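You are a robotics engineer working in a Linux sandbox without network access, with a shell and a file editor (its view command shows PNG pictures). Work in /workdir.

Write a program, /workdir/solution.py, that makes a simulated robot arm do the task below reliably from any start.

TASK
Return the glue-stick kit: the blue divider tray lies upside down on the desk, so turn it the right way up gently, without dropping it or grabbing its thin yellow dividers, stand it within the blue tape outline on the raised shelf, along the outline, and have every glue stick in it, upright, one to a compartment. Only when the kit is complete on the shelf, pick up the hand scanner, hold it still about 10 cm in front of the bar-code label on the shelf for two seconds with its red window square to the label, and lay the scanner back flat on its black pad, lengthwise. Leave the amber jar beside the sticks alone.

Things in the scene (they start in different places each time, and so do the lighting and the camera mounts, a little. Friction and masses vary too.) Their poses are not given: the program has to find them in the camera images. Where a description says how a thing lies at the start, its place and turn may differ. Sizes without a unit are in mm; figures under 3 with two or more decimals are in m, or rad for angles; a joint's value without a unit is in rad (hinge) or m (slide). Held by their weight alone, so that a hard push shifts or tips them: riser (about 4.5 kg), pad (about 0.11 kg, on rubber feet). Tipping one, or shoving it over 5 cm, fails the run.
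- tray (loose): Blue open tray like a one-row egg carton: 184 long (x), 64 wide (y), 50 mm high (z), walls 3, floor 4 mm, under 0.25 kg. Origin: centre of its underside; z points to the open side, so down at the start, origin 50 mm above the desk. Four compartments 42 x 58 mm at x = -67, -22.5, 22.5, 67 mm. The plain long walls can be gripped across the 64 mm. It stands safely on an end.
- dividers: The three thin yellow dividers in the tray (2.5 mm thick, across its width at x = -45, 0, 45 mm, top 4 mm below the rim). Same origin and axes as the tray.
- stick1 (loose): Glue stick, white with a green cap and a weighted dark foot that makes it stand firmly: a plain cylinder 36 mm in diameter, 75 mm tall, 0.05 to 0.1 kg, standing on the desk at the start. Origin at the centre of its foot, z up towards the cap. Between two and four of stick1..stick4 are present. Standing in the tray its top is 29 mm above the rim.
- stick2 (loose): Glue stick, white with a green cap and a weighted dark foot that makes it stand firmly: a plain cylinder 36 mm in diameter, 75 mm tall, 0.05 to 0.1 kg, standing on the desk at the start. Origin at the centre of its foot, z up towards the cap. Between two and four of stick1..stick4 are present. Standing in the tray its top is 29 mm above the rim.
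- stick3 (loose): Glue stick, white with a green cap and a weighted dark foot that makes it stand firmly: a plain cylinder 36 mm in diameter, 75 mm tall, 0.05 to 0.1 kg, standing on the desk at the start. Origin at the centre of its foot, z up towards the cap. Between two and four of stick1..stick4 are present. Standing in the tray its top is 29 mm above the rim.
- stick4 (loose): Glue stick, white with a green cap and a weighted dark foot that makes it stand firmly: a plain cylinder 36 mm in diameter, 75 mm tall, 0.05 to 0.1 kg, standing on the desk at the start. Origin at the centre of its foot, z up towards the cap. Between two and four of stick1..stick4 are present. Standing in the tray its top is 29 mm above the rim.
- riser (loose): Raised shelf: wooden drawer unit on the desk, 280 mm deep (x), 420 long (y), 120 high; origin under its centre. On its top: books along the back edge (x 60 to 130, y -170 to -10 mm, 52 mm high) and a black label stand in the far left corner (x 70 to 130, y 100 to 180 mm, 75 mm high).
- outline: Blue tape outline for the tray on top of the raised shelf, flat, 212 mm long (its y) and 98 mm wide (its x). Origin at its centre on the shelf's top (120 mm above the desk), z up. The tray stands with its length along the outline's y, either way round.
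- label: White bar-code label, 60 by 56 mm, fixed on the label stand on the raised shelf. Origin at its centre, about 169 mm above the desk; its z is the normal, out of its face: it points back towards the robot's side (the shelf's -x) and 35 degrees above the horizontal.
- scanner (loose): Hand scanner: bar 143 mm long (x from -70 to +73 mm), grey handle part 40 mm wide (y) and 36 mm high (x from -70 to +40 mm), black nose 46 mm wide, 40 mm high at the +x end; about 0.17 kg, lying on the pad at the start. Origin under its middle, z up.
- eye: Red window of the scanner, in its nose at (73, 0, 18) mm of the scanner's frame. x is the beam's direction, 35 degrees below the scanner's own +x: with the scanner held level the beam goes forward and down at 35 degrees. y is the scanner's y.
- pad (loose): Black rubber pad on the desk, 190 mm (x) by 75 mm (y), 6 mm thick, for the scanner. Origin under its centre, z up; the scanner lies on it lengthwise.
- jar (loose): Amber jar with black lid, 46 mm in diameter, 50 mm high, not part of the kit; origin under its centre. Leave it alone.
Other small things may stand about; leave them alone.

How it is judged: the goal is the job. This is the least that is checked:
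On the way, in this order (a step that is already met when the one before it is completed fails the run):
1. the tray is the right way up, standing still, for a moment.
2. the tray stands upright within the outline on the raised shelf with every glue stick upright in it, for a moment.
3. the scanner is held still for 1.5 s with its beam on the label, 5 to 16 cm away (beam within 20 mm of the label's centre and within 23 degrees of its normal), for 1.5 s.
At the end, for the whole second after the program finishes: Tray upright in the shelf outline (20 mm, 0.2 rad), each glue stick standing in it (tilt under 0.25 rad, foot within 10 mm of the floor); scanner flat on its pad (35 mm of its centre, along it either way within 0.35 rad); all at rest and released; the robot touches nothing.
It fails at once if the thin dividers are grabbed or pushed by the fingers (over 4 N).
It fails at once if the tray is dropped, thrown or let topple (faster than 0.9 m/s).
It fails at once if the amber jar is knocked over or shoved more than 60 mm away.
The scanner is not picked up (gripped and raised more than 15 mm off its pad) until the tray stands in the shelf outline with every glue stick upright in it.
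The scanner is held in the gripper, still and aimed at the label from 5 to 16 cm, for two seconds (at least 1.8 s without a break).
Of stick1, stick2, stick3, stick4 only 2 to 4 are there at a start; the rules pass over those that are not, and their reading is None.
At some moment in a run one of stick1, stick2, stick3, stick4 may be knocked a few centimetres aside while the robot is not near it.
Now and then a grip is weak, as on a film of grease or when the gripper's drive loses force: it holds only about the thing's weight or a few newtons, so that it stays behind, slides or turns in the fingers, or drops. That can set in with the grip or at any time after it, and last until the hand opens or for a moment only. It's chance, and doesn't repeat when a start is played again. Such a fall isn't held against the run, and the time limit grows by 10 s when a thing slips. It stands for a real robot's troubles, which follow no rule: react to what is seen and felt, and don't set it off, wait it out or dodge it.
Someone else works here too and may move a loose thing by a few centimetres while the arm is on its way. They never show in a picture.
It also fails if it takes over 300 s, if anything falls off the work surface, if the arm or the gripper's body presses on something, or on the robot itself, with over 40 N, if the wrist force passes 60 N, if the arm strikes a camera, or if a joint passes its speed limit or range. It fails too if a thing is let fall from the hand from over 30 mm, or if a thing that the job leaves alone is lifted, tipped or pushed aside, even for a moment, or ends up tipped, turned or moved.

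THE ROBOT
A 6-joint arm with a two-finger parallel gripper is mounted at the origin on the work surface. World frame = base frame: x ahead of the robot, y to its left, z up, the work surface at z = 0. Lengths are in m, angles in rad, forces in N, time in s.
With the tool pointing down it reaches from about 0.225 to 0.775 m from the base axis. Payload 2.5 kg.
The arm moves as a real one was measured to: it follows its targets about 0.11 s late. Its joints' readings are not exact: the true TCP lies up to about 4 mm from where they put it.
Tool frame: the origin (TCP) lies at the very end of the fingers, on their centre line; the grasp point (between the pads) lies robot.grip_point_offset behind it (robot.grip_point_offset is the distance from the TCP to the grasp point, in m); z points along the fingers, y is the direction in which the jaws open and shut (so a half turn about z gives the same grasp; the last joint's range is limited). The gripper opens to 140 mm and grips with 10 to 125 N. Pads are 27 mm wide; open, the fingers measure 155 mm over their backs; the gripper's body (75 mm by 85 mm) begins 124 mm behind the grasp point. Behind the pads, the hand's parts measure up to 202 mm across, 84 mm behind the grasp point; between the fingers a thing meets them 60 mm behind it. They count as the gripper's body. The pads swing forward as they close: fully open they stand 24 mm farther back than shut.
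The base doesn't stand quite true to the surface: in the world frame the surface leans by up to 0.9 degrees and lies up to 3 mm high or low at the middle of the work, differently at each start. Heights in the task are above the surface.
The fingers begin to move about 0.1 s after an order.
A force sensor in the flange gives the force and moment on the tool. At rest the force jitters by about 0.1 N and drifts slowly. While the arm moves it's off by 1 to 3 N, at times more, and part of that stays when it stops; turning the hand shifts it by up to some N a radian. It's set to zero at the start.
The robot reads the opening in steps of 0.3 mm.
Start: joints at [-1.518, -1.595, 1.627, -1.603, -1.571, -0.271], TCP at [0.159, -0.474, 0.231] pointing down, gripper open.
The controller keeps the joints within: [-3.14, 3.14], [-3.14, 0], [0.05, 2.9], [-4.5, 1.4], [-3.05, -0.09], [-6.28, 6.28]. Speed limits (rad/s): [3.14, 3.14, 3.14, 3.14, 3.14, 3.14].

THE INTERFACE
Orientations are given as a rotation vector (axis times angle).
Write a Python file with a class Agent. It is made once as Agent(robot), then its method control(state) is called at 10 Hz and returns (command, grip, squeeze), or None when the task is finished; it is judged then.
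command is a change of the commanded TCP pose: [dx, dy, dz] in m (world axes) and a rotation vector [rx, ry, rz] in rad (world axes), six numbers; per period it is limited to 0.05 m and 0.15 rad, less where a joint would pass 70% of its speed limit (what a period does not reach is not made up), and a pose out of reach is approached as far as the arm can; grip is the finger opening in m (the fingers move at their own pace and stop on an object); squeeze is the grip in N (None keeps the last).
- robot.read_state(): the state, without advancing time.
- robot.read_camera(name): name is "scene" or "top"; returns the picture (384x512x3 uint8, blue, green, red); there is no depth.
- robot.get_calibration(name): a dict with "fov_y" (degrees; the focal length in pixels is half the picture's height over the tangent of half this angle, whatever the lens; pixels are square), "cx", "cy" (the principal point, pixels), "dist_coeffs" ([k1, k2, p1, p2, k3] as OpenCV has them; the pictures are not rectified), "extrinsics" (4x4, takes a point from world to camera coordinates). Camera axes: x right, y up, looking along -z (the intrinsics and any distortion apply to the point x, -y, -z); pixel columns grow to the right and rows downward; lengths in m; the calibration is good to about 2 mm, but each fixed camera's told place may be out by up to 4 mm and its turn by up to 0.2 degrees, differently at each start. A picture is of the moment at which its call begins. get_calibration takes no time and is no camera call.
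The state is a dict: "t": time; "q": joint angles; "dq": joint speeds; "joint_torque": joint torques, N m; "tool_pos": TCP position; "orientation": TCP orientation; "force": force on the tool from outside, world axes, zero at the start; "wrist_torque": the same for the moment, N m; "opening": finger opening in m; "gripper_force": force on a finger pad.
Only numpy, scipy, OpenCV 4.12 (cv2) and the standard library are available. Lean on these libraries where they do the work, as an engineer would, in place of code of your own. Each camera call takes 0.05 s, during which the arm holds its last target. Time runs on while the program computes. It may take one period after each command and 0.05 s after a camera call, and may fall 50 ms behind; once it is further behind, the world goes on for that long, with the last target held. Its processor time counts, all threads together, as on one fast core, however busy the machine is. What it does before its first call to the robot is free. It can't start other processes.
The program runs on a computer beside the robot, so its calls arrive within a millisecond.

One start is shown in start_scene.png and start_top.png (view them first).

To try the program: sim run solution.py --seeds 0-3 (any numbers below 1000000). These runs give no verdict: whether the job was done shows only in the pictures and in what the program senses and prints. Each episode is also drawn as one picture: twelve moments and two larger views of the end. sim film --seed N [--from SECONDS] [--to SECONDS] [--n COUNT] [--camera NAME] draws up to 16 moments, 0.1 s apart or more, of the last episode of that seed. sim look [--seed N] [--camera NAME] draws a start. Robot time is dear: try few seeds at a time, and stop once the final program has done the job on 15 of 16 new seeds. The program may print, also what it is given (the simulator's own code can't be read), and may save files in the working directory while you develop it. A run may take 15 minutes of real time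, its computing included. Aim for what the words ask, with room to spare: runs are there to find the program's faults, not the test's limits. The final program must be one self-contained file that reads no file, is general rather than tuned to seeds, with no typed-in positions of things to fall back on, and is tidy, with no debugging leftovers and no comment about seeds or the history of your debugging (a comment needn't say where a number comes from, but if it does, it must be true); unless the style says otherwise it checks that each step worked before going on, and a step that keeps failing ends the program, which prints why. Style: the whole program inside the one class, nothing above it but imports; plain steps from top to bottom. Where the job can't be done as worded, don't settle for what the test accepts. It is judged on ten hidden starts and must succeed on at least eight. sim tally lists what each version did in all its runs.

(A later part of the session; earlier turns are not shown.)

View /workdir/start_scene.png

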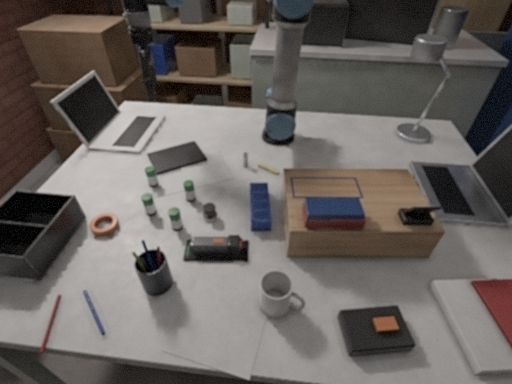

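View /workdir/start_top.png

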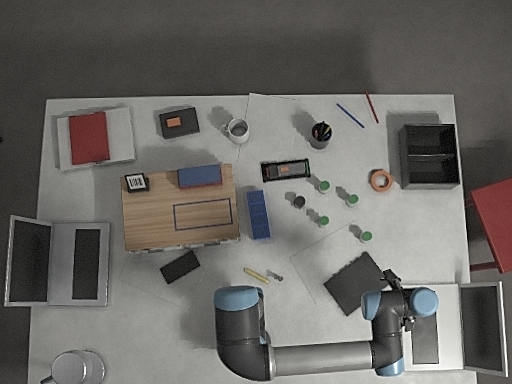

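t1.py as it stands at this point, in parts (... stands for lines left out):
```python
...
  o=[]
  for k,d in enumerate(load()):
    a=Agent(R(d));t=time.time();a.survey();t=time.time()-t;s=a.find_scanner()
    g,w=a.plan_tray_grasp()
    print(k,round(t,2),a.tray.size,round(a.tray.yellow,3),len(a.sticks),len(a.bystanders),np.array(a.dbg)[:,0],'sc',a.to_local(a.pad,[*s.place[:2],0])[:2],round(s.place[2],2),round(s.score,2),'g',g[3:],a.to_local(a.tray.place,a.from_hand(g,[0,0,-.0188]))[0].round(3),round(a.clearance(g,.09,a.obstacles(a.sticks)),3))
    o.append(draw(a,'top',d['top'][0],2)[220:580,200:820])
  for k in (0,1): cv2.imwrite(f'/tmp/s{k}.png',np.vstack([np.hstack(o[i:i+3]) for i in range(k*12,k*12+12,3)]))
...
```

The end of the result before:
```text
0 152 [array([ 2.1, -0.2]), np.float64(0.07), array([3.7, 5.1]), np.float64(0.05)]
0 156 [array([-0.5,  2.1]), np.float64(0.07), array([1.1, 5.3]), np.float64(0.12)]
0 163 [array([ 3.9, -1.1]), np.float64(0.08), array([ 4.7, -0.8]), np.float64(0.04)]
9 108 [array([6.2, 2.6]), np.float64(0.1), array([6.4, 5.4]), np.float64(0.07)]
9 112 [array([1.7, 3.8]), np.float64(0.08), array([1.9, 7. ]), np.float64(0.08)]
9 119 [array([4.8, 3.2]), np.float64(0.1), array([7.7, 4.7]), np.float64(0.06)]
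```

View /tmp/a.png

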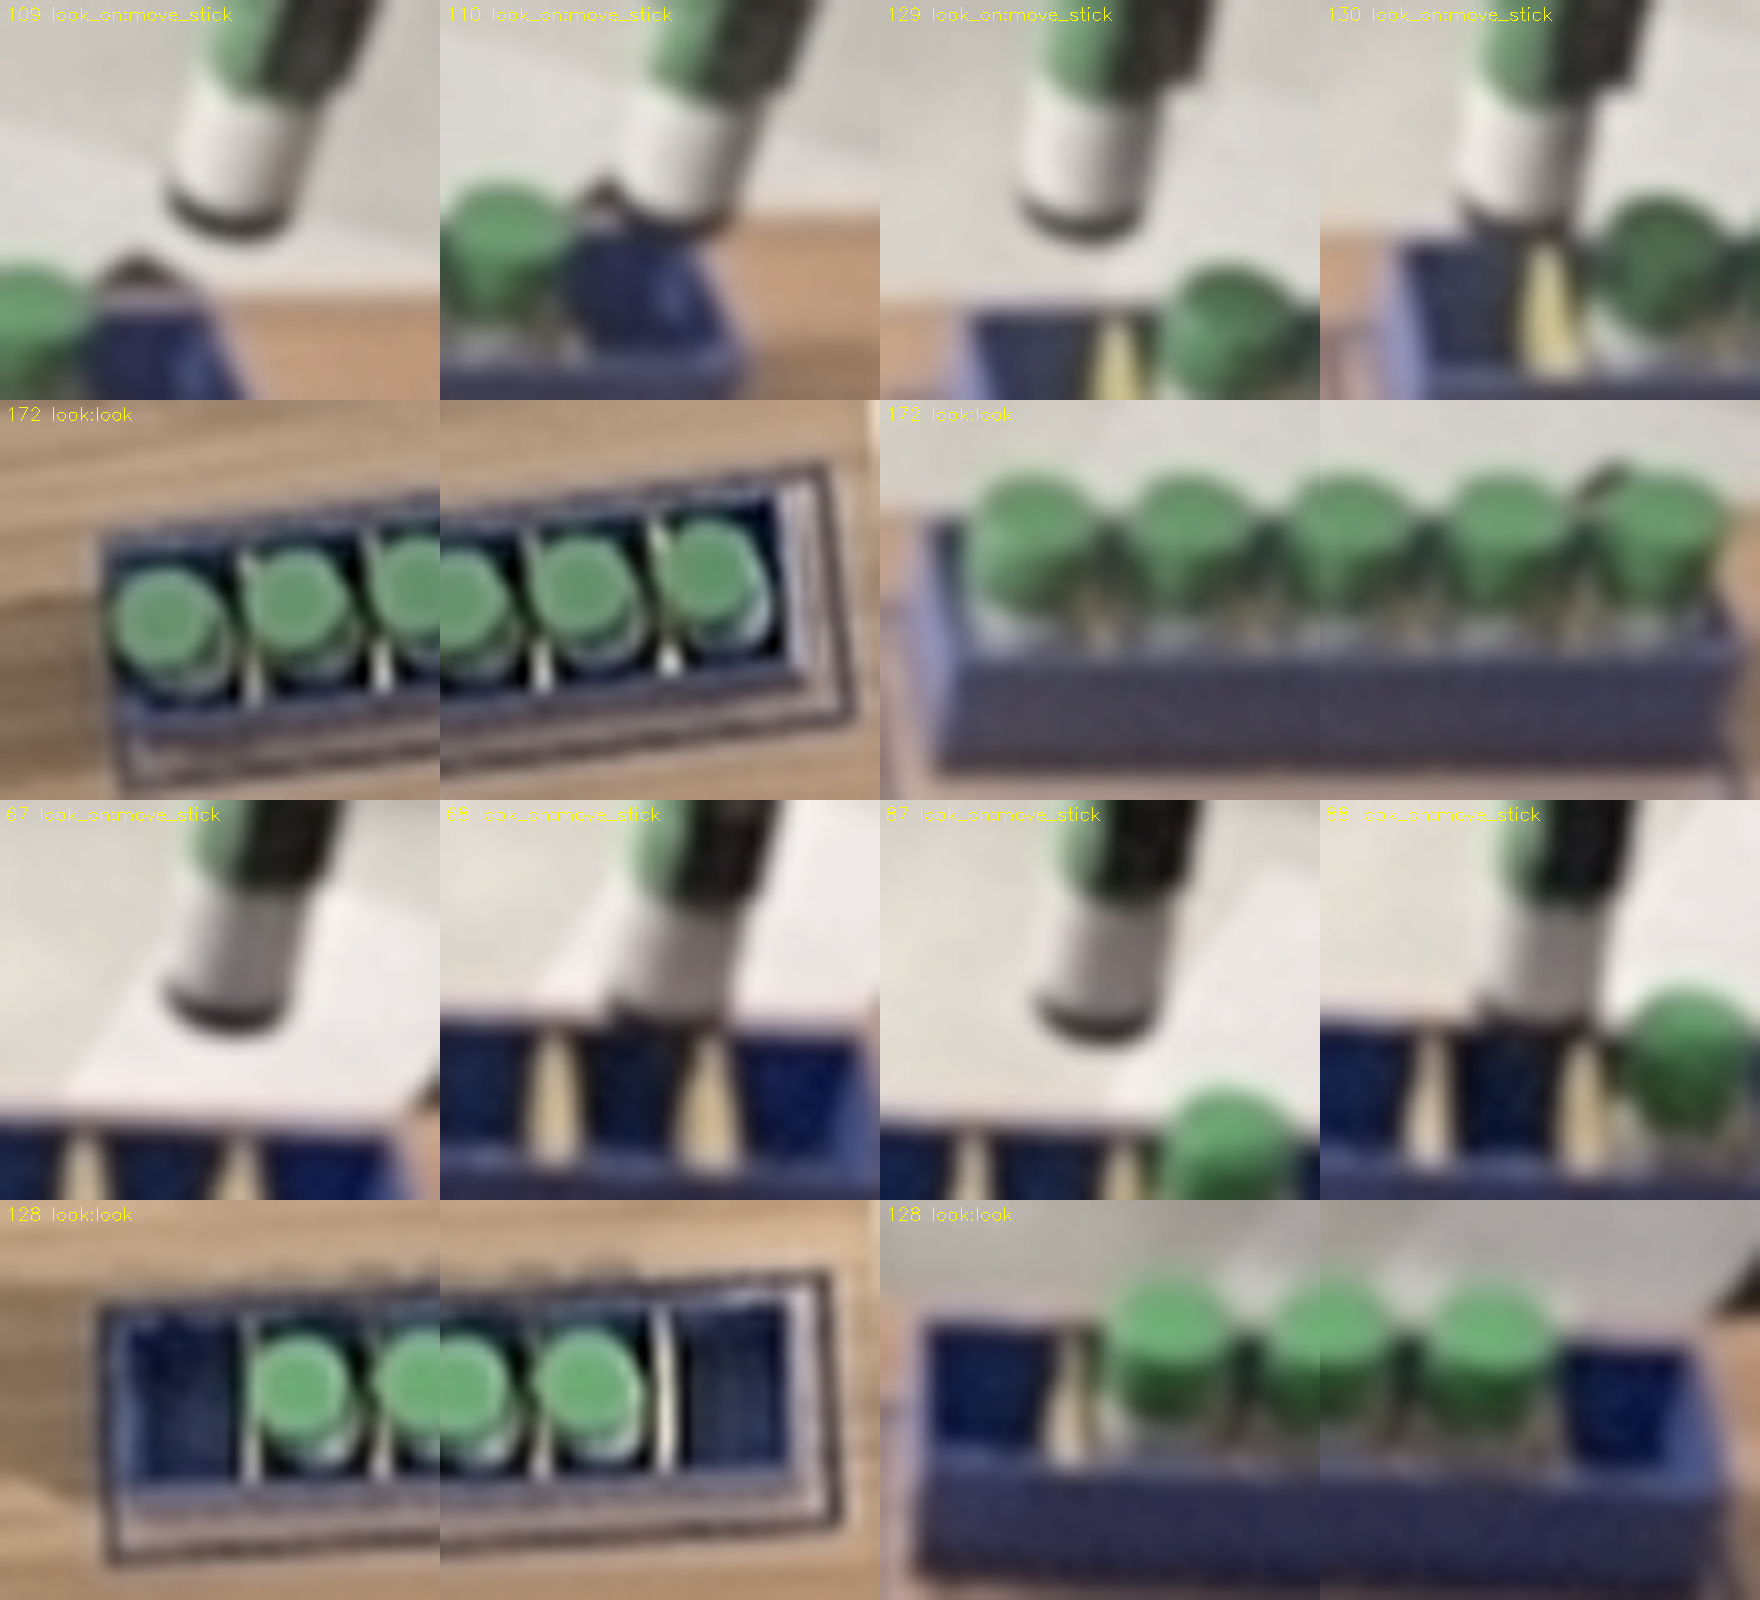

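```bash
cd /workdir; cp solution.py v1.py; cat > solution.py <<'E'
from itertools import product
from types import SimpleNamespace as Thing

import cv2
import numpy as np
from scipy import ndimage
from scipy.optimize import minimize
from scipy.spatial.transform import Rotation
from scipy.special import ndtr


class Agent:
    """Returns the glue-stick kit to the shelf, then scans the shelf's label.

    After every step the arm parks, looks at the desk afresh and picks the next step from what it
    sees. The tray is righted in two quarter turns about the jaws, standing on an end in between.

    A hand pose is (x, y, z, yaw, lean): the jaws stay level, and a positive lean tips the wrist
    towards the yaw direction. A place is (x, y, yaw). The steps are generators that yield one
    command per control period.
    """

    CAMERAS = ("top", "scene")
    TRAY = np.array([0.184, 0.064, 0.050])
    POCKETS = (-0.067, -0.0225, 0.0225, 0.067)
    DIVIDERS = (-0.045, 0.0, 0.045)
    SHELF = np.array([0.280, 0.420, 0.120])
    PAD = np.array([0.190, 0.075, 0.006])
    STICK_RADIUS, STICK_HEIGHT, CAP_MIDDLE = 0.018, 0.075, 0.062
    TRAVEL_HEIGHT = 0.28
    FINGER_GAP = 0.026

    class Retry(Exception):
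        """A step went wrong, and the hand may be opened for a fresh look."""

    def __init__(self, robot):
        cv2.setNumThreads(1)
        self.robot = robot
        self.lens = {name: self.read_lens(name) for name in self.CAMERAS}
        self.pictures = {}
        self.state = robot.read_state()
        self.sent = self.measured_frame()
        self.pose = np.array([*self.sent[0], np.arctan2(self.sent[1][1, 0], self.sent[1][0, 0]), 0.0])
        self.parking = self.pose.copy()
        self.opening, self.squeeze, self.held_width, self.tightened = 0.09, 30.0, None, False
        self.tray, self.tray_fix, self.placed, self.open_side = None, np.zeros(3), None, np.array([1.0, 0, 0])
        self.stick_count, self.scanned = None, False
        self.steps = self.job()

    def control(self, state):
        self.state = state
        try:
            return next(self.steps, None)
        except RuntimeError as reason:
            self.say(f"stopping: {reason}")
            return None

    def say(self, text):
        print(f"{self.state['t']:5.1f} s  {text}")

    # ------------------------------------------------------------- the job

    def job(self):
        self.survey()
        tries = {}
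        while step := self.next_step():
            tries[step] = tries.get(step, 0) + 1
            if tries[step] > 9:
                raise RuntimeError(f"{step.__name__} keeps failing")
            self.say(step.__name__)
            try:
                yield from step()
            except self.Retry as reason:
                self.say(reason)
                yield from self.release()
            yield from self.park()
            self.look()
        self.say(f"done: {self.stick_count} sticks in the tray, label scanned, scanner on its pad")

    def next_step(self):
        if not all(stick.standing for stick in self.sticks):
            return self.stand_stick_up
        if not self.tray_in_outline():
            return self.move_tray
        if any(stick.pocket is None for stick in self.sticks):
            return self.move_stick
        self.scanner = self.find_scanner()
        if not (self.scanned and self.scanner_on_pad()):
            return self.use_scanner
        return None

    def tray_in_outline(self):
        offset = self.to_local(self.shelf, (*self.tray.place[:2], 0)) - self.outline
        askew = self.wrap(self.tray.place[2] - self.shelf[2] - np.pi / 2, np.pi)
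        return self.tray.upright and np.abs(offset[:2]).max() < 0.011 and abs(askew) < 0.08

    def scanner_on_pad(self):
        along, across, _ = self.to_local(self.pad, (*self.scanner.place[:2], 0))
        return abs(along) < 0.02 and abs(across) < 0.015 and abs(self.wrap(self.scanner.place[2] - self.pad[2], np.pi)) < 0.15

    # ------------------------------------------------------------ the tray

    def move_tray(self):
        """Carry the tray to the outline, with a quarter turn about the jaws unless it is upright."""
        tray = self.tray
        corners = self.to_world(tray.place, tray.body)
        grasp = yield from self.pick(self.plan_tray_grasp(), tray.size[1], 35, "cool", corners)
        held = self.to_hand(grasp, corners)
        mouth = self.open_side if tray.on_end else np.array([0, 0, 1 if tray.upright else -1])
        mouth = mouth @ self.hand_axes(grasp)

        outline = self.to_world(self.shelf, self.outline)
        yaw = grasp[3] + self.wrap(self.shelf[2] + np.pi / 2 - grasp[3], np.pi)
        goal = self.pose_standing(held, outline, yaw, -grasp[4])
        height = self.SHELF[2] + np.linalg.norm(held[:, ::2], axis=1).max() + 0.02
        yield from self.move(self.at_height(max(height, self.pose[2])))
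        yield from self.move([*goal[:2], height, yaw, grasp[4]])
        yield from self.move([*goal[:2], height, yaw, goal[4]])

        for above in (0.04, 0.022):
            slid, turned, _ = yield from self.slip_in_hand([("cool", 1, held)])
            if np.linalg.norm(slid) > 0.015 or abs(turned) > 0.06:
                self.say("the tray has shifted in the hand")
            else:
                level = (self.turn(yaw)[:, 0] @ self.hand_axes(self.pose))[::2]
                slid, turned = level * (slid @ level), 0.0
            held = self.shifted(held, slid, turned)
            mouth = Rotation.from_euler("y", turned).apply(mouth)
            lean = goal[4] + turned
            goal = self.pose_standing(held, outline, yaw, lean if abs(lean) < 1.15 else self.wrap(lean, np.pi / 2))
            if turned:
                yield from self.move([*goal[:2], max(self.pose[2], goal[2] + above), *goal[3:]])
            yield from self.move(goal + [0, 0, above, 0, 0])
        self.open_side = self.hand_axes(goal) @ mouth
        yield from self.set_down(goal[2], 0.014)
        yield from self.release()
        self.placed = outline

    def plan_tray_grasp(self):
        """A clear grasp on the walls near the middle: leaning, so that the tray can be turned, if there is room."""
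        tray = self.tray
        obstacles = self.obstacles(self.sticks)
        options = []
        for side, lean, shift in product((0, np.pi), (np.pi / 4, 0), np.arange(-4, 5) * 0.015):
            yaw = self.wrap(tray.place[2] + side)
            if lean and (tray.upright or (tray.on_end and self.turn(yaw)[:, 0] @ self.open_side < 0)):
                continue
            if lean and tray.on_end:
                point = (tray.size[0] / 2 - 0.016, 0, tray.size[2] / 2 + shift)
            else:
                point = (0 if tray.on_end else shift, 0, tray.size[2] - (0.016 if lean else 0.008))
            point = self.to_world((*tray.place[:2], yaw), point) + [0, 0, tray.floor]
            pose = self.pose_putting([0, 0, -self.robot.grip_point_offset], point, yaw, lean)
            room = self.clearance(pose, tray.size[1], obstacles)
            merit = min(room, 0.016) - 0.1 * abs(shift) - 0.001 * abs(yaw) - (0 if lean else 0.011)
            options.append((merit, room, pose))
        return self.best_option(options, "grasp the tray")

    @staticmethod
    def best_option(options, purpose):
        """Of (merit, room, choice) options, the best choice that leaves room."""
        options = [option for option in options if option[1] >= 0]
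        if not options:
            raise RuntimeError(f"there is no room to {purpose}")
        return max(options, key=lambda option: option[0])[2]

    # ---------------------------------------------------------- the sticks

    def move_stick(self):
        """Stand a loose stick in a free compartment, lining it up in the scene camera."""
        stick, grasp = self.plan_stick_grasp()
        pocket = next(k for k in (1, 2, 0, 3) if all(other.pocket != k for other in self.sticks))
        seat = self.to_world(self.tray.place, (self.POCKETS[pocket], 0, self.tray.floor + 0.004))
        corners = self.to_world(self.tray.place, self.tray.body)
        tray_seen, backdrop = self.locate("cool", corners), self.pictures["scene"]["light"]
        grasp = yield from self.pick(grasp, 2 * self.STICK_RADIUS, 25, "green", stick.cap)

        foot = np.array([0, 0, stick.floor - grasp[2]])
        yaw = grasp[3] + self.wrap(self.tray.place[2] - grasp[3], np.pi)
        yield from self.move(self.at_height(self.TRAVEL_HEIGHT))
        yield from self.move([*seat[:2], self.TRAVEL_HEIGHT, yaw, 0])
        for trust, above in ((1.0, 0.08), (0.5, 0.056)):
            yield from self.look_on("scene")
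            if np.linalg.norm(self.locate("cool", corners) - tray_seen) > 0.007:
                yield from self.put_stick_aside(stick, self.to_hand(grasp, stick.body), 0)
                raise self.Retry("the tray has been moved")
            foot += trust * self.stick_in_hand(self.pose[:3] + foot, backdrop)
            yield from self.move([*(seat - foot + [0, 0, above]), yaw, 0])

        goal = np.array([*(seat - foot), yaw, 0])
        for nudge in (0, 0.003, -0.003, 0.006, -0.006):
            yield from self.move(goal + [*self.turn(yaw) @ (nudge, 0, 0.056), 0, 0])
            yield from self.wait(0.2)
            if not (yield from self.feel_down(goal[2] + 0.034, 0.0012, 2.5)):
                yield from self.set_down(goal[2], 0.006)
                yield from self.release(0.016)
                return
            self.say("the stick caught on an edge")
            yield from self.move(self.at_height(goal[2] + 0.056))
        yield from self.put_stick_aside(stick, self.to_hand(grasp, stick.body), 0)
        raise self.Retry("the stick does not go in")

    def plan_stick_grasp(self):
        """The loose stick and the jaw direction with the most room around the fingers."""
        options = []
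        for stick in self.sticks:
            if stick.pocket is None:
                obstacles = self.obstacles_for(stick)
                for yaw in np.arange(-12, 0) * np.pi / 12:
                    pose = np.array([*stick.place[:2], stick.floor + self.STICK_HEIGHT - 0.02, yaw, 0])
                    room = self.clearance(pose, 2 * self.STICK_RADIUS, obstacles)
                    options.append((min(room, 0.03) - 0.003 * abs(yaw + np.pi / 2), room + 0.004, (stick, pose)))
        return self.best_option(options, "grasp a stick")

    def stand_stick_up(self):
        """Take a fallen stick from its cap's side and turn it upright, or first lay it where that can be done."""
        stick = next(stick for stick in self.sticks if not stick.standing)
        obstacles = self.obstacles_for(stick)
        options = []
        for share, back in product((0.5, 0.35, 0), (0.012, 0, 0.024)):
            yaw, lean = stick.place[2], share * stick.tilt
            point = stick.cap.mean(axis=0) - back * self.stick_axes(yaw, stick.tilt)[:, 2]
            pose = self.pose_putting([0, 0, -0.008], point, yaw, lean)
            room = self.clearance(pose + [0, 0, 0.012, 0, 0], 2 * self.STICK_RADIUS, obstacles)
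            options.append((min(room, 0.008) + 0.012 * share, room + 0.004, pose))
        grasp = self.best_option(options, "grasp the fallen stick")
        grasp = yield from self.pick(grasp, 2 * self.STICK_RADIUS, 35, "green", stick.cap, doubt=0.007)
        lean = grasp[4] - stick.tilt
        yield from self.put_stick_aside(stick, self.to_hand(grasp, stick.body), lean if lean > -1.1 else grasp[4])

    def put_stick_aside(self, stick, held, lean):
        """Set the held stick down on one of the desk spots that the kit took up at the start."""
        obstacles = self.obstacles_for(stick)
        options = []
        for spot, yaw in product(self.spare_spots, np.arange(-6, 6) * np.pi / 6):
            pose = self.pose_standing(held, (*spot, 0), yaw, lean)
            room = min(self.clearance([*pose[:4], tipped], 2 * self.STICK_RADIUS, obstacles)
                       for tipped in (lean, np.pi / 4))
            room = min(room, self.distance(self.from_hand(pose, held), obstacles))
            options.append((min(room, 0.04) - 0.003 * abs(yaw - self.pose[3]), room, pose))
        goal = self.best_option(options, "put the stick down")
        yield from self.move(self.at_height(max(self.pose[2], self.TRAVEL_HEIGHT)))
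        yield from self.move([*goal[:2], self.pose[2], *goal[3:]])
        yield from self.move(goal + [0, 0, 0.03, 0, 0])
        yield from self.set_down(goal[2], 0.014)
        yield from self.release()

    # --------------------------------------------------------- the scanner

    def use_scanner(self):
        """Scan the label unless that is done, and lay the scanner on its pad."""
        scanner = self.scanner
        parts = [self.to_world(scanner.place, part) + [0, 0, scanner.floor] for part in self.scanner_parts()]
        grasp = np.array([*self.to_world(scanner.place, (0.003, 0, scanner.floor + 0.012)), scanner.place[2], 0])
        grasp = yield from self.pick(grasp, 0.040, 50, "red", parts[1], self.scanner_top(scanner))
        self.held_parts, self.level_lean = [self.to_hand(grasp, part) for part in parts], 0.0
        yield from self.move(self.at_height(self.TRAVEL_HEIGHT - 0.03))
        if not self.scanned:
            yield from self.scan_label()

        yaw = self.pose[3] + self.wrap(self.pad[2] - self.pose[3], np.pi)
        yaw = min(yaw, yaw - np.pi * np.sign(yaw), key=lambda option: abs(self.wrap(option - grasp[3])))
        for above in (self.TRAVEL_HEIGHT - 0.045, 0.09, 0.022):
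            goal = self.pose_standing(self.held_parts[0], (*self.pad[:2], self.PAD[2]), yaw, self.level_lean)
            yield from self.move(goal + [0, 0, above, 0, 0])
            if above > 0.022:
                yield from self.scanner_sits_still()
        yield from self.set_down(goal[2], 0.01)
        yield from self.release()

    @staticmethod
    def scanner_top(scanner):
        return scanner.floor + 0.04

    def scan_label(self):
        """Hold the window 10 cm before the label, checking before and after that the scanner sits as it should."""
        slope = np.radians(35)
        window = self.to_world(self.shelf, self.label + 0.1 * np.array([-np.cos(slope), 0, np.sin(slope)]))
        for attempt in range(4):
            eye = self.held_parts[2].mean(axis=0)
            aim = self.pose_putting(eye, window + [0, 0, 0.006], self.shelf[2], self.level_lean)
            if attempt == 0:
                yield from self.move([*aim[:2], self.pose[2], *aim[3:]])
            yield from self.move(aim)
            if (yield from self.scanner_sits_still()):
                yield from self.wait(2.3)
                self.scanned = yield from self.scanner_sits_still()
                if self.scanned:
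                    break
        self.photograph("top")
        self.pad = self.find_pad()
        yield from self.move(self.at_height(max(self.pose[2], self.TRAVEL_HEIGHT - 0.03)))

    def scanner_sits_still(self):
        """Whether the scanner is where it was in the hand; if not, note how it sits now."""
        slid, turned, score = yield from self.slip_in_hand(zip(("dark", "red", "red"), (0.2, 1, 1), self.held_parts))
        if score > 0.1 and np.linalg.norm(slid) < 0.013 and abs(turned) < 0.07:
            return True
        self.say("the scanner has shifted in the hand")
        if score > 0.1 and abs(self.level_lean + turned) < 1.0:
            self.held_parts = [self.shifted(part, slid, turned) for part in self.held_parts]
            self.level_lean += turned
        return False

    # -------------------------------------------------------------- motion

    def measured_frame(self):
        return self.state["tool_pos"].copy(), Rotation.from_rotvec(self.state["orientation"]).as_matrix()

    def command(self, pose):
        """Send the hand to a pose for one period, and see that it still holds what it held."""
        self.pose = np.asarray(pose, float)
        (position, axes), self.sent = self.sent, (self.pose[:3], self.hand_axes(self.pose))
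        swing = Rotation.from_matrix(self.sent[1] @ axes.T).as_rotvec()
        yield np.r_[self.sent[0] - position, swing], self.opening, self.squeeze * (2 if self.tightened else 1)
        if self.held_width:
            self.tightened = self.tightened or not self.grip_is_firm()
            if self.state["opening"] < self.held_width - 0.008:
                raise self.Retry("it slipped out of the hand")

    def grip_is_firm(self):
        return self.state["gripper_force"] > 0.6 * self.squeeze

    def wait(self, seconds):
        for _ in range(round(seconds * 10)):
            yield from self.command(self.pose)

    def look_on(self, *names):
        yield from self.wait(0.3)
        self.photograph(*names)

    def at_height(self, z):
        return np.array([*self.pose[:2], z, *self.pose[3:]])

    def move(self, goal):
        """A straight, eased move, slow enough for the base and wrist joints."""
        start, way = self.pose, np.asarray(goal) - self.pose
        wrists = np.array([self.wrist(start + way * share) for share in np.linspace(0, 1, 11)])
        base_rates = np.diff(np.unwrap(np.arctan2(wrists[:, 1], wrists[:, 0]))) * 10
        swing = max(np.abs(base_rates).max(), np.abs(base_rates - way[3]).max())
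        distance, angle = np.linalg.norm(way[:3]), np.linalg.norm(way[3:])
        seconds = max(distance / 0.32, angle / 0.8, swing / 1.05, 2.4 * distance ** 0.5, angle ** 0.5)
        for share in np.linspace(0, 1, int(np.ceil(10 * seconds)) + 1)[1:]:
            yield from self.command(start + way * share ** 2 * (3 - 2 * share))

    def feel_down(self, lowest, step, limit):
        """Go down in steps until something pushes back; tells whether it did."""
        forces = [self.state["force"][2]]
        while self.pose[2] > lowest + 1e-6:
            yield from self.command(self.at_height(max(self.pose[2] - step, lowest)))
            if self.state["force"][2] - np.median(forces) > limit:
                yield from self.command(self.at_height(self.state["tool_pos"][2] + 0.0003))
                return True
            forces.append(self.state["force"][2])
        return False

    def set_down(self, expected, doubt):
        """Lower the hand until it meets the surface, creeping through the heights at which that is expected."""
        touched = yield from self.feel_down(expected + doubt, 0.002, 4)
        touched = touched or (yield from self.feel_down(expected - doubt, 0.0008, 2.5))
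        print("DBG   touch", touched, round(self.pose[2] - expected, 4))
        return touched

    def work_fingers(self, opening):
        """Open or close slowly enough not to flick anything."""
        for width in np.linspace(self.state["opening"], opening, 6)[1:]:
            self.opening = width
            yield from self.wait(0.1)

    def pick(self, grasp, width, squeeze, colour, mark, top=0.0, doubt=0.002):
        """Come down on a thing whose coloured mark has not moved, grip it and lift it a little.

        Returns the pose at which it was gripped.
        """
        before = self.locate(colour, mark)
        self.opening, self.squeeze = width + self.FINGER_GAP, squeeze
        hover = max(top, mark[:, 2].max()) + 0.03
        yield from self.move(self.at_height(max(self.pose[2], self.TRAVEL_HEIGHT, hover)))
        yield from self.move([*grasp[:2], self.pose[2], *grasp[3:]])
        yield from self.move(self.at_height(hover))
        yield from self.look_on("scene")
        print("DBG   moved", self.locate(colour, mark) - before)
        if np.linalg.norm(self.locate(colour, mark) - before) > 0.008:
            raise self.Retry("it has been moved")
        if (yield from self.feel_down(grasp[2] + 2 * doubt + 0.004, 0.003, 5)):
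            raise self.Retry("the fingers met something on the way down")
        if (yield from self.feel_down(grasp[2], 0.001, 3)):
            yield from self.command(self.at_height(self.pose[2] + 0.003))
        grasp = self.pose
        for _ in range(3):
            yield from self.work_fingers(width - 0.006)
            self.opening = 0.0
            yield from self.wait(0.3)
            if abs(self.state["opening"] - width) > 0.006:
                raise self.Retry(f"the fingers closed to {self.state['opening'] * 1000:.0f} mm")
            self.held_width = self.state["opening"]
            while self.grip_is_firm() and self.pose[2] < grasp[2] + 0.011:
                yield from self.command(self.at_height(self.pose[2] + 0.003))
            if self.grip_is_firm():
                return grasp
            self.say("the grip is weak: setting down and gripping again")
            yield from self.feel_down(grasp[2], 0.001, 4)
            yield from self.release()
            yield from self.feel_down(grasp[2], 0.003, 5)
        raise self.Retry("the grip stays weak")

    def release(self, gap=FINGER_GAP):
        self.held_width, self.tightened = None, False
        if self.opening == 0:
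            yield from self.work_fingers(self.state["opening"] + gap)
            yield from self.wait(0.2)

    def park(self):
        """Rise clear and swing out of the cameras' way."""
        height = self.SHELF[2] + self.TRAY[0] + 0.04 if self.pose[4] or self.tray.on_end else self.TRAVEL_HEIGHT
        yield from self.move(self.at_height(max(self.pose[2], height)))
        yield from self.move([*self.parking[:2], self.pose[2], *self.parking[3:]])
        yield from self.wait(0.4)
        self.sent = self.measured_frame()

    # ------------------------------------------------------------ geometry

    @staticmethod
    def turn(yaw):
        c, s = np.cos(yaw), np.sin(yaw)
        return np.array([[c, -s, 0], [s, c, 0], [0, 0, 1]])

    @staticmethod
    def wrap(angle, period=2 * np.pi):
        return (angle + period / 2) % period - period / 2

    @staticmethod
    def box(size, foot=(0, 0, 0)):
        return np.array(list(product((-0.5, 0.5), (-0.5, 0.5), (0, 1)))) * size + foot

    @staticmethod
    def cylinder(radius, bottom, top):
        angles = np.repeat(np.arange(16) * np.pi / 8, 2)
        return np.c_[radius * np.cos(angles), radius * np.sin(angles), np.tile((bottom, top), 16)]

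    def to_world(self, place, points):
        return np.asarray(points) @ self.turn(place[2]).T + [place[0], place[1], 0]

    def to_local(self, place, points):
        return (np.asarray(points) - [place[0], place[1], 0]) @ self.turn(place[2])

    def stick_axes(self, yaw, tilt):
        c, s = np.cos(tilt), np.sin(tilt)
        return self.turn(yaw) @ np.array([[c, 0, s], [0, 1, 0], [-s, 0, c]])

    def hand_axes(self, pose):
        return self.stick_axes(pose[3], pose[4]) * [1, -1, -1]

    def from_hand(self, pose, points):
        return np.asarray(points) @ self.hand_axes(pose).T + pose[:3]

    def to_hand(self, pose, points):
        return (points - pose[:3]) @ self.hand_axes(pose)

    def wrist(self, pose):
        return self.from_hand(pose, [0, 0, -0.34])

    def pose_putting(self, point, target, yaw, lean):
        """The hand pose that brings a point of the hand's frame to a target."""
        return np.array([*(target - self.from_hand([0, 0, 0, yaw, lean], point)), yaw, lean])

    def pose_standing(self, held, spot, yaw, lean):
        """The hand pose that rests a held body on a spot."""
        body = self.from_hand([0, 0, 0, yaw, lean], held)
        return np.array([*np.subtract(spot, [*body[:, :2].mean(axis=0), body[:, 2].min()]), yaw, lean])

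    def shifted(self, held, slid, turned):
        """Points in the hand after sliding between the pads and turning about the grasp point."""
        pivot = np.array([0, 0, -self.robot.grip_point_offset])
        return (held - pivot) @ self.stick_axes(0, turned).T + pivot + [slid[0], 0, slid[1]]

    def stick_part(self, cap_centre, yaw, tilt, low, high):
        """The part of a stick between two distances from its foot."""
        part = self.cylinder(self.STICK_RADIUS, low - self.CAP_MIDDLE, high - self.CAP_MIDDLE)
        return part @ self.stick_axes(yaw, tilt).T + cap_centre

    def scanner_parts(self):
        """The scanner's bar, its orange button and its red window."""
        return (self.box((0.143, 0.042, 0.037), (0.0015, 0, 0)), self.box((0.03, 0.02, 0), (0.015, 0, 0.037)),
                self.box((0.006, 0.036, 0.01), (0.074, 0, 0.019)))

    def obstacles(self, loose):
        fixed = [((0, 0), self.SHELF), ((0.095, -0.09), (0.07, 0.16, 0.172)), ((0.1, 0.14), (0.06, 0.08, 0.195))]
        fixed = [Thing(place=(*self.to_world(self.shelf, (*at, 0))[:2], self.shelf[2]), size=np.array(size), floor=0, round=False)
                 for at, size in fixed]
        scanner = Thing(place=self.pad, size=np.array([0.17, 0.065, 0.046]), floor=0, round=False)
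        return [*fixed, scanner, *self.bystanders, *loose]

    def obstacles_for(self, stick):
        return self.obstacles([self.tray, *(other for other in self.sticks if other is not stick)])

    def distance(self, points, obstacles):
        """The least distance from points to upright boxes and cylinders; negative inside."""
        gaps = []
        for thing in obstacles:
            flat = np.abs(self.to_local(thing.place, points)[:, :2])
            if thing.round:
                beside = np.linalg.norm(flat, axis=1) - thing.size[0] / 2
            else:
                beside = (flat - thing.size[:2] / 2).max(axis=1)
            gaps.append(np.maximum(beside, points[:, 2] - thing.floor - thing.size[2]).min())
        return min(gaps)

    def clearance(self, pose, width, obstacles):
        """The room around the hand opened for a thing of this width; negative also when out of reach."""
        if not 0.3 < np.linalg.norm(self.wrist(pose)[:2]) < 0.8:
            return -1.0
        half = (width + self.FINGER_GAP) / 2
        back = np.r_[0:0.14:0.01, 0.14:0.41:0.03]
        stations = (0, 0.035, 0.07, 0.09, 0.18, 0.2, 0.4)
        wide = np.interp(back, stations, (half + 0.008, half + 0.014, half + 0.03, max(half + 0.031, 0.068), 0.068, 0.045, 0.06))
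        thick = np.interp(back, stations, (0.014, 0.014, 0.014, 0.019, 0.04, 0.045, 0.06))
        hand = np.vstack([np.c_[thick * a, wide * b, -back] for a, b in product((-1, 0, 1), (-1, -0.8, 0.8, 1))])
        return self.distance(self.from_hand(pose, hand), obstacles)

E
python3 - <<'E'
v=open('v1.py').read()
s=open('solution.py').read()
s+=v[v.index("    # ------------------------------------------------------------- cameras"):]
open('solution.py','w').write(s)
from ed import Ed
with Ed() as e:
    e.fn('survey','''
    def survey(self):
        """The first look, which also finds what is fixed on the shelf and where the desk is free."""
        self.photograph(*self.CAMERAS)
        self.find_shelf()
        self.find_outline()
        self.find_label()
        self.pad = self.patch_of_size(self.pictures["top"]["light"] < 0.45, self.PAD[2], self.PAD[:2], "pad").place
        self.interpret()
        self.spare_spots = [self.to_world(self.tray.place, (x, 0, 0))[:2] for x in (-0.05, 0, 0.05)]
        self.spare_spots += [stick.place[:2] for stick in self.sticks]
''')
    e.fn('look','''
    def look(self):
        self.photograph(*self.CAMERAS)
        self.interpret()
        if self.placed is not None and np.linalg.norm(self.placed[:2] - self.tray.place[:2]) < 0.018:
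            self.calibrate()
        self.placed = None
''')
    e.rep("self.pad = self.find_pad(self.pad)","self.pad = self.find_pad()")
    e.fn('find_pad','''
    def find_pad(self):
        body = self.box(self.PAD)
        starts = [self.pad + (x, y, 0) for x, y in product(np.arange(-6, 7) * 0.008, repeat=2)]
        start = max(starts, key=lambda place: self.contrast("top", "dark", self.to_world(place, body)))
        return self.fit("dark", body, start)[0]
''')
    e.fn('fit','''
    def fit(self, colour, body, place):
        """Slide and turn a body until its silhouette lies on the colour's edges in the top picture."""
        return self.climb(lambda p: self.contrast("top", colour, self.to_world(p, body)), place, (0.004, 0.004, 0.05))
''')
    e.s=e.s.replace('self.fit(["top"], ','self.fit(')
    e.fn('calibrate_top','''
    def calibrate(self):
        """The jaws centred the tray that they set down, which shows the top camera's error in that direction."""
        across = self.turn(self.shelf[2])[:, 0]
        error = across * ((self.placed[:2] - self.tray.place[:2]) @ across[:2])
        print("DBG   top error", error)
        if self.tray.upright:
            # Beside the blue tape the tray's edge blurs, so this part of the error is the tray's alone.
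            self.tray.place += error
            self.tray_fix += error
            if all(stick.pocket is None for stick in self.sticks):
                self.find_dividers()
        else:
            self.lens["top"].centre += error
        self.interpret()
''')
    e.rep('''    def calibrate_scene(self):
        """Make the scene camera see the empty tray's dividers where the top camera puts them."""''','''    def find_dividers(self):
        """Fix the empty tray lengthwise, and the scene camera in height, by the dividers' visible faces."""''')
    e.rep('''        print(f"   scene error {sideways:.4f} {up:.4f} {sc:.2f}")
        self.lens["scene"].centre -= along * sideways + [0, 0, up]''','''        print(f"DBG   scene error {sideways:.4f} {up:.4f} {sc:.2f}")
        self.tray.place += along * sideways
        self.tray_fix += along * sideways
        self.lens["scene"].centre[2] -= up + 0.005  # The faces are brightest at their base, which draws the fit down.''')
    e.rep('print(f"   stick','print(f"DBG   stick')
    e.rep("guesses.append(Thing(size=size, floor=floor, body=body, place=place, score=score))","guesses.append(Thing(size=size, floor=floor, round=False, body=body, place=place, score=score))")
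    e.rep('''        tray.upright = tray.size[2] == self.TRAY[2] and self.shows_inside(tray)
''','''        tray.on_end = tray.size[2] == self.TRAY[0]
        tray.upright = tray.size[2] == self.TRAY[2] and self.shows_inside(tray)
        if tray.upright and tray.floor:
            tray.place += self.tray_fix
            if self.tray and self.tray.upright:
                drift = np.r_[tray.place[:2] - self.tray.place[:2], 0.1 * self.wrap(tray.place[2] - self.tray.place[2], np.pi)]
                tray.place = self.tray.place if np.linalg.norm(drift) < 0.004 else tray.place
''')
    e.rep('''    def stick_in_hand(''','''    def slip_in_hand(self, parts):
        """How a held thing, given as (colour, weight, points) parts, has slid and turned in the fingers."""
        parts = list(parts)
        yield from self.look_on("scene")

        def score(p):
            return sum(weight * self.contrast("scene", colour, self.from_hand(self.pose, self.shifted(points, p[:2], p[2])))
                       for colour, weight, points in parts) * (1 - 2 * np.hypot(p[0], p[1]))

        starts = sorted(product((-0.02, 0, 0.02), (-0.012, 0, 0.012), np.arange(-7, 8) * 0.2), key=score)[-2:]
        best, quality = max((self.climb(score, start, (0.005, 0.005, 0.05)) for start in [*starts, (0, 0, 0)]),
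                            key=lambda fitted: fitted[1])
        print("DBG   in hand", best, round(quality, 2))
        return best[:2], best[2], quality

    def stick_in_hand(''')
    e.fn('find_sticks','''
    def find_sticks(self):
        """Green caps from above; the scene camera tells whether each is as high as a standing stick's."""
        green = cv2.GaussianBlur(self.pictures["top"]["green"], (0, 0), 1.5)
        caps = []
        for pixel in self.peaks(green, 0.03):
            point = self.unproject("top", pixel, 0.07)[0]
            if 0.15 < np.linalg.norm(point[:2]) < 0.9:
                caps.append((self.contrast("top", "green", self.cylinder(self.STICK_RADIUS, 0, 0.005) + point), pixel))
        caps.sort(key=lambda cap: -cap[0])
        if self.stick_count is None:
            self.stick_count = sum(sharpness > 0.6 * caps[0][0] for sharpness, _ in caps)
        if len(caps) < max(self.stick_count, 2):
            raise RuntimeError("cannot see all the glue sticks")
        sticks = []
        for sharpness, pixel in caps[:self.stick_count]:
            stick = self.standing_stick(pixel)
            fallen = self.fallen_stick(pixel)
            print("DBG      ", round(sharpness, 2), round(stick.score, 3), "fallen", fallen.cap.mean(axis=0), fallen.place[2].round(2), fallen.tilt.round(2), round(fallen.score, 3))
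            sticks.append(stick if stick.score > 0.03 else fallen)
        return sticks

    def standing_stick(self, pixel):
        guesses = []
        for floor in self.floors(self.unproject("top", pixel, 0.13)[0]):
            lid = self.cylinder(self.STICK_RADIUS, floor + 0.064, floor + self.STICK_HEIGHT)
            spot = self.climb(lambda p: self.contrast("top", "green", lid + [*p, 0]),
                              self.unproject("top", pixel, floor + 0.07)[0, :2], (0.004, 0.004))[0]
            stick = self.new_stick(np.array([*spot, floor + self.CAP_MIDDLE]), 0.0, 0.0)
            shift = self.climb(lambda p: self.contrast("scene", "green", stick.cap + [*p, 0]), (0, 0), (0.005, 0.003))[0]
            stick.score = self.contrast("scene", "green", stick.cap + [*shift.clip(-0.015, 0.015), 0])
            guesses.append(stick)
        stick = max(guesses, key=lambda guess: guess.score)
        x, y, _ = self.to_local(self.tray.place, stick.place)
        inside = [k for k, centre in enumerate(self.POCKETS) if abs(x - centre) < 0.012 and abs(y) < 0.02]
        stick.standing, stick.pocket = True, inside[0] if inside else None
        return stick

    def fallen_stick(self, pixel):
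        """Fit a stick at any height and slant: green cap, white body and dark foot in both pictures."""
        def score(p):
            parts = (("green", 1, 0.049, 0.075), ("light", 0.1, 0.008, 0.049), ("dark", 0.15, 0, 0.008))
            return sum(weight * self.contrast(name, colour, self.stick_part(p[:3], p[3], p[4], low, high))
                       for colour, weight, low, high in parts for name in self.CAMERAS)

        line = [self.unproject("top", pixel, height)[0] for height in np.arange(0.01, 0.25, 0.008)]
        greens = self.sample("scene", "green", self.project("scene", line))
        centres = [line[k] for k in np.argsort(greens * (greens == ndimage.maximum_filter1d(greens, 7)))[-2:]]
        starts = [(*centre, yaw, tilt) for centre, yaw, tilt in product(centres, np.arange(-9, 9) * np.pi / 9, (0.8, 1.57))]
        best, quality = max((self.climb(score, start, (0.004, 0.004, 0.004, 0.1, 0.1)) for start in sorted(starts, key=score)[-2:]),
                            key=lambda fitted: fitted[1])
        for floor in self.floors(best[:3]):
            if abs(best[2] - floor - self.STICK_RADIUS) < 0.018:
                best[:3] = self.unproject("top", self.project("top", best[:3]), floor + self.STICK_RADIUS)[0]
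                best[4] = np.pi / 2
        stick = self.new_stick(best[:3], self.wrap(best[3] + (np.pi if best[4] < 0 else 0)), abs(best[4]))
        stick.standing, stick.pocket, stick.score = False, None, quality
        return stick

    def new_stick(self, cap_centre, yaw, tilt):
        body = self.stick_part(cap_centre, yaw, tilt, 0, self.STICK_HEIGHT)
        size = np.ptp(self.to_local((0, 0, yaw), body), axis=0)
        return Thing(place=np.array([*body[:, :2].mean(axis=0), yaw]), size=size, floor=body[:, 2].min(), round=not tilt,
                     tilt=tilt, body=body, cap=self.stick_part(cap_centre, yaw, tilt, 0.049, self.STICK_HEIGHT))
''')
    e.rep("x, y, _ = self.to_local(self.tray.place, stick.place)","x, y, _ = self.to_local(self.tray.place, (*stick.place[:2], 0))")
    e.fn('find_scanner','''
    def find_scanner(self):
        """The orange button, the red window ahead of it and the grey back of the handle."""
        _, button, window = self.scanner_parts()
        handle = self.box((0.11, 0.04, 0), (-0.015, 0, 0.036))

        def score(place, floor):
            return sum(weight * self.contrast("top", colour, self.to_world(place, part) + [0, 0, floor]) for weight, colour, part
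                       in ((2, "red", button), (2, "red", window), (0.5, "light", handle)))

        red = cv2.GaussianBlur(self.pictures["top"]["red"], (0, 0), 1.5)
        peaks = self.peaks(red - cv2.GaussianBlur(red, (0, 0), 5), 0.025)
        guesses = []
        for pixel in peaks:
            floor = max(*self.floors(self.unproject("top", pixel, 0.1)[0]), self.PAD[2])
            point = self.unproject("top", pixel, floor + 0.037)[0]
            if 0.25 < np.linalg.norm(point[:2]) < 0.8:
                starts = [(*(point - self.turn(yaw)[:, 0] * 0.015)[:2], yaw) for yaw in np.arange(-18, 18) * np.pi / 18]
                for start in sorted(starts, key=lambda place: score(place, floor))[-2:]:
                    place, quality = self.climb(lambda p: score(p, floor), start, (0.003, 0.003, 0.05))
                    guesses.append(Thing(place=place, floor=floor, score=quality))
        self.dbg = sorted({round(g.score, 2) for g in guesses})[-4:]
        scanner = max(guesses, key=lambda guess: guess.score, default=None)
        if scanner is None or scanner.score < 0.2:
            raise RuntimeError("cannot see the scanner lying button up")
        return scanner
''')
    e.rep('''"red", parts[1], self.scanner_top(scanner))''','''"red", parts[1])''')
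    e.rep('''    @staticmethod
    def scanner_top(scanner):
        return scanner.floor + 0.04

''','')
    e.rep("mark, top=0.0, doubt","mark, doubt");e.rep("max(top, mark[:, 2].max())","mark[:, 2].max()")
    e.rep('''        yaw = self.pose[3] + self.wrap(self.pad[2] - self.pose[3], np.pi)
        yaw = min(yaw, yaw - np.pi * np.sign(yaw), key=lambda option: abs(self.wrap(option - grasp[3])))
''','''        yaw = grasp[3] + self.wrap(self.pad[2] - grasp[3], np.pi)
''')
s=open('devtail.py').read()
s=s.replace("{k.sharpness:.2f} ","").replace("'open_side')","'open_side','tray_fix','bystanders','held_parts','spare_spots')")
open('devtail.py','w').write(s)
s=open('t1.py').read()
s=s.replace("g,w=a.plan","g=a.plan").replace("np.array(a.dbg)[:,0]","a.dbg").replace("a.clearance(g,.09","a.clearance(g,.064")
open('t1.py','w').write(s)
E
python3 t1.py 2>&1 | sed 's/np.float64//g' | head -120
```

```text
DBG       0.11 0.067 fallen [ 0.61  -0.254  0.063] 0.1 1.55 0.229
DBG       0.11 0.065 fallen [ 0.543 -0.26   0.066] -2.39 1.29 0.203
DBG       0.1 0.074 fallen [ 0.535 -0.446  0.062] 1.4 1.8 0.198
DBG       0.1 0.075 fallen [ 0.474 -0.318  0.062] 2.17 1.44 0.194
0 2.0 [0.184 0.064 0.05 ] -0.053 4 4 [(0.16), (0.18), (0.36), (0.5)] sc [ 0.007 -0.003] 1.66 0.5 g [0.429 0.785] 0.0 0.049
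DBG       0.11 0.074 fallen [ 0.424 -0.347  0.055] 1.96 1.62 0.235
DBG       0.11 0.063 fallen [ 0.479 -0.245  0.058] 1.89 1.85 0.201
DBG       0.09 0.076 fallen [ 0.613 -0.333  0.052] 0.47 1.51 0.231
1 1.57 [0.184 0.064 0.05 ] -0.063 3 6 [(0.19), (0.24), (0.25), (0.49)] sc [ 0.003 -0.007] 1.54 0.49 g [-0.083  0.785] 0.0 0.053
DBG       0.11 0.076 fallen [ 0.561 -0.417  0.062] 2.19 1.65 0.247
DBG       0.11 0.082 fallen [ 0.627 -0.276  0.07 ] -0.02 1.71 0.224
DBG       0.1 0.07 fallen [ 0.41  -0.331  0.069] -2.47 0.87 0.187
2 1.58 [0.184 0.064 0.05 ] -0.063 3 5 [(0.19), (0.24), (0.25), (0.46)] sc [ 0.003 -0.005] 1.63 0.46 g [-0.29   0.785] 0.0 0.044
DBG       0.13 0.098 fallen [ 0.427 -0.388  0.057] 2.26 1.75 0.231
DBG       0.12 0.092 fallen [ 0.397 -0.292  0.056] -0.5 1.72 0.249
DBG       0.12 0.091 fallen [ 0.567 -0.292  0.059] -2.29 1.19 0.237
3 1.5 [0.184 0.064 0.05 ] -0.038 3 5 [(0.29), (0.31), (0.36), (0.55)] sc [ 0.001 -0.004] 1.63 0.55 g [-0.308  0.785] 0.0 0.035
DBG       0.12 0.042 fallen [ 0.534 -0.464  0.056] 1.94 1.55 0.178
DBG       0.12 0.066 fallen [ 0.513 -0.331  0.06 ] 0.84 1.67 0.213
DBG       0.12 0.058 fallen [ 0.61  -0.274  0.057] 0.1 1.59 0.188
4 1.57 [0.184 0.064 0.05 ] -0.039 3 6 [(0.24), (0.33), (0.34), (0.48)] sc [-0.012  0.   ] 1.34 0.48 g [0.407 0.785] -0.06 0.016
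DBG       0.11 0.07 fallen [ 0.586 -0.228  0.073] -2.03 1.52 0.224
DBG       0.11 0.072 fallen [ 0.597 -0.345  0.07 ] -1.38 1.58 0.182
DBG       0.11 0.068 fallen [ 0.655 -0.269  0.067] 0.1 1.51 0.197
DBG       0.11 0.074 fallen [ 0.366 -0.384  0.078] -2.69 0.81 0.191
5 1.94 [0.184 0.064 0.05 ] -0.052 4 5 [(0.28), (0.29), (0.31), (0.45)] sc [ 0.004 -0.   ] 1.53 0.45 g [-0.302  0.785] 0.0 0.055
DBG       0.12 0.083 fallen [ 0.416 -0.342  0.063] -1.72 1.51 0.243
DBG       0.11 0.077 fallen [ 0.432 -0.274  0.064] 1.56 1.74 0.239
DBG       0.11 0.075 fallen [ 0.492 -0.225  0.074] -2.74 0.92 0.19
6 1.71 [0.184 0.064 0.05 ] -0.066 3 5 [(0.25), (0.27), (0.29), (0.46)] sc [0.009 0.001] 1.44 0.46 g [0.239 0.785] 0.0 0.053
DBG       0.11 0.095 fallen [ 0.568 -0.244  0.069] -2.16 1.51 0.262
DBG       0.1 0.096 fallen [ 0.499 -0.324  0.068] -2.68 1.5 0.235
DBG       0.09 0.103 fallen [ 0.549 -0.441  0.066] -1.33 0.57 0.215
DBG       0.09 0.089 fallen [ 0.41  -0.236  0.074] -2.83 0.86 0.195
7 1.91 [0.184 0.064 0.05 ] -0.055 4 5 [(0.13), (0.23), (0.27), (0.43)] sc [0.005 0.004] 1.58 0.43 g [-0.092  0.785] 0.0 0.037
DBG       0.12 0.081 fallen [ 0.395 -0.406  0.058] 0.97 1.79 0.244
DBG       0.12 0.074 fallen [ 0.56  -0.254  0.06 ] 1.73 1.65 0.206
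DBG       0.11 0.077 fallen [ 0.616 -0.283  0.057] -0.49 1.58 0.23
DBG       0.11 0.084 fallen [ 0.502 -0.403  0.065] -2.55 0.84 0.206
8 1.81 [0.184 0.064 0.05 ] -0.054 4 5 [(0.16), (0.26), (0.29), (0.44)] sc [-0.005 -0.   ] 1.44 0.44 g [-0.117  0.785] -0.015 0.017
DBG       0.13 0.075 fallen [ 0.599 -0.343  0.07 ] 1.88 1.53 0.216
DBG       0.13 0.091 fallen [ 0.49  -0.355  0.068] 1.26 2.0 0.237
9 1.33 [0.184 0.064 0.05 ] -0.046 2 5 [(0.22), (0.3), (0.31), (0.58)] sc [-0.012  0.005] 1.46 0.58 g [-2.765  0.785] 0.0 0.03
DBG       0.1 0.067 fallen [ 0.58  -0.304  0.06 ] 0.39 1.66 0.186
DBG       0.09 0.059 fallen [ 0.467 -0.278  0.062] 2.28 1.6 0.192
10 1.35 [0.184 0.064 0.05 ] -0.047 2 4 [(0.18), (0.27), (0.28), (0.47)] sc [ 0.007 -0.002] 1.57 0.47 g [0.364 0.785] 0.0 0.066
DBG       0.11 0.052 fallen [ 0.662 -0.27   0.062] 0.0 1.48 0.209
DBG       0.1 0.044 fallen [ 0.586 -0.281  0.058] 0.45 0.59 0.161
11 1.36 [0.184 0.064 0.05 ] -0.074 2 4 [(0.27), (0.32), (0.33), (0.47)] sc [ 0.011 -0.004] 1.72 0.47 g [-0.348  0.785] 0.0 0.019
DBG       0.12 0.081 fallen [ 0.491 -0.421  0.057] 0.41 1.75 0.218
DBG       0.12 0.077 fallen [ 0.576 -0.311  0.06 ] 1.35 1.87 0.198
12 1.31 [0.184 0.064 0.05 ] -0.08 2 6 [(0.17), (0.18), (0.19), (0.5)] sc [ 0.009 -0.003] 1.69 0.5 g [0.113 0.785] 0.015 0.016
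DBG       0.11 0.071 fallen [ 0.576 -0.4    0.069] 2.56 1.45 0.19
DBG       0.1 0.074 fallen [ 0.517 -0.303  0.071] 1.26 1.72 0.184
DBG       0.1 0.067 fallen [ 0.609 -0.272  0.069] 2.28 1.58 0.182
DBG       0.1 0.075 fallen [ 0.429 -0.405  0.074] -2.21 0.55 0.207
13 1.89 [0.184 0.064 0.05 ] -0.061 4 4 [(0.17), (0.23), (0.3), (0.44)] sc [-0.004  0.001] 1.47 0.44 g [-2.952  0.785] 0.0 0.022
DBG       0.14 0.076 fallen [ 0.424 -0.396  0.069] -2.85 1.92 0.272
DBG       0.14 0.074 fallen [ 0.544 -0.329  0.064] 0.71 1.64 0.253
DBG       0.14 0.07 fallen [ 0.425 -0.247  0.069] -2.48 0.88 0.204
DBG       0.13 0.06 fallen [ 0.62  -0.355  0.066] 1.5 1.6 0.216
14 2.1 [0.184 0.064 0.05 ] -0.065 4 5 [(0.3), (0.32), (0.34), (0.6)] sc [0.003 0.005] 1.43 0.6 g [0.202 0.785] 0.0 0.015
DBG       0.1 0.055 fallen [ 0.464 -0.37   0.053] -1.25 1.58 0.238
DBG       0.09 0.046 fallen [ 0.584 -0.246  0.179] 2.06 1.69 0.161
DBG       0.09 0.043 fallen [ 0.642 -0.327  0.058] 0.37 1.37 0.188
DBG       0.09 0.056 fallen [ 0.445 -0.305  0.059] 2.16 1.69 0.199
15 2.15 [0.184 0.064 0.05 ] -0.071 4 5 [(0.2), (0.21), (0.27), (0.48)] sc [ 0.011 -0.004] 1.75 0.48 g [-0.215  0.785] 0.0 0.036
DBG       0.11 0.035 fallen [ 0.568 -0.405  0.051] 0.44 0.61 0.162
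DBG       0.1 0.05 fallen [ 0.487 -0.289  0.058] 1.71 1.67 0.152
DBG       0.1 0.024 fallen [ 0.62  -0.319  0.051] 1.13 1.31 0.148
16 1.71 [0.184 0.064 0.05 ] -0.044 3 5 [(0.22), (0.32), (0.34), (0.56)] sc [ 0.009 -0.005] 1.68 0.56 g [-2.824  0.785] 0.0 0.039
DBG       0.1 0.092 fallen [ 0.523 -0.415  0.06 ] -2.45 0.84 0.204
DBG       0.09 0.078 fallen [ 0.415 -0.295  0.061] -2.63 0.85 0.186
DBG       0.09 0.088 fallen [ 0.389 -0.403  0.059] -2.52 0.82 0.197
17 1.59 [0.184 0.064 0.05 ] -0.053 3 6 [(0.12), (0.14), (0.24), (0.41)] sc [ 0.009 -0.006] 1.51 0.41 g [0.097 0.785] 0.0 0.047
DBG       0.14 0.084 fallen [ 0.416 -0.431  0.054] 0.76 1.73 0.263
DBG       0.13 0.085 fallen [ 0.436 -0.283  0.059] 0.4 0.85 0.223
DBG       0.13 0.08 fallen [ 0.514 -0.282  0.06 ] 1.58 1.54 0.219
DBG       0.12 0.069 fallen [ 0.609 -0.366  0.063] 1.75 1.53 0.236
18 2.08 [0.184 0.064 0.05 ] -0.093 4 5 [(0.28), (0.32), (0.34), (0.56)] sc [-0.009 -0.009] 1.49 0.56 g [0.068 0.785] 0.0 0.03
DBG       0.1 0.073 fallen [ 0.536 -0.445  0.064] 0.49 1.9 0.193
DBG       0.1 0.066 fallen [ 0.401 -0.262  0.066] 1.4 1.37 0.185
DBG       0.09 0.065 fallen [ 0.402 -0.377  0.072] -2.63 0.8 0.171
19 1.86 [0.184 0.064 0.05 ] -0.048 3 6 [(0.19), (0.2), (0.27), (0.5)] sc [ 0.003 -0.003] 1.57 0.5 g [0.036 0.785] 0.0 0.047
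DBG       0.09 0.086 fallen [ 0.551 -0.299  0.073] 0.01 1.87 0.203
DBG       0.08 0.09 fallen [ 0.411 -0.423  0.066] 0.73 1.83 0.231
20 1.36 [0.184 0.064 0.05 ] -0.07 2 5 [(0.2), (0.21), (0.26), (0.35)] sc [-0.002 -0.   ] 1.51 0.35 g [0.436 0.785] -0.0 0.037
DBG       0.1 0.07 fallen [ 0.465 -0.421  0.076] 0.42 1.63 0.234
DBG       0.09 0.069 fallen [ 0.593 -0.296  0.142] -0.34 1.54 0.194
DBG       0.09 0.071 fallen [ 0.52  -0.34   0.074] -0.41 1.64 0.189
DBG       0.09 0.071 fallen [ 0.497 -0.246  0.072] -1.54 1.53 0.197
21 2.01 [0.184 0.064 0.05 ] -0.028 4 7 [(0.23), (0.24), (0.27), (0.41)] sc [0.006 0.001] 1.44 0.41 g [0.364 0.785] 0.045 0.021
DBG       0.11 0.082 fallen [ 0.572 -0.232  0.066] -2.41 1.56 0.243
DBG       0.11 0.087 fallen [ 0.594 -0.285  0.178] -1.6 1.54 0.279
DBG       0.1 0.093 fallen [ 0.47  -0.351  0.064] -0.36 1.76 0.218
DBG       0.1 0.091 fallen [ 0.556 -0.406  0.069] -2.37 0.84 0.206
22 1.93 [0.184 0.064 0.05 ] -0.078 4 5 [(0.23), (0.24), (0.27), (0.42)] sc [ 0.003 -0.001] 1.63 0.42 g [0.244 0.785] 0.0 0.028
DBG       0.11 0.08 fallen [ 0.492 -0.413  0.075] -2.55 0.85 0.196
DBG       0.11 0.077 fallen [ 0.6   -0.39   0.069] -2.08 1.43 0.212
DBG       0.1 0.079 fallen [ 0.637 -0.334  0.067] 1.02 1.66 0.243
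23 1.59 [0.184 0.064 0.05 ] -0.074 3 5 [(0.25), (0.26), (0.27), (0.58)] sc [ 0.01  -0.005] 1.68 0.58 g [0.219 0.785] 0.0 0.068
```

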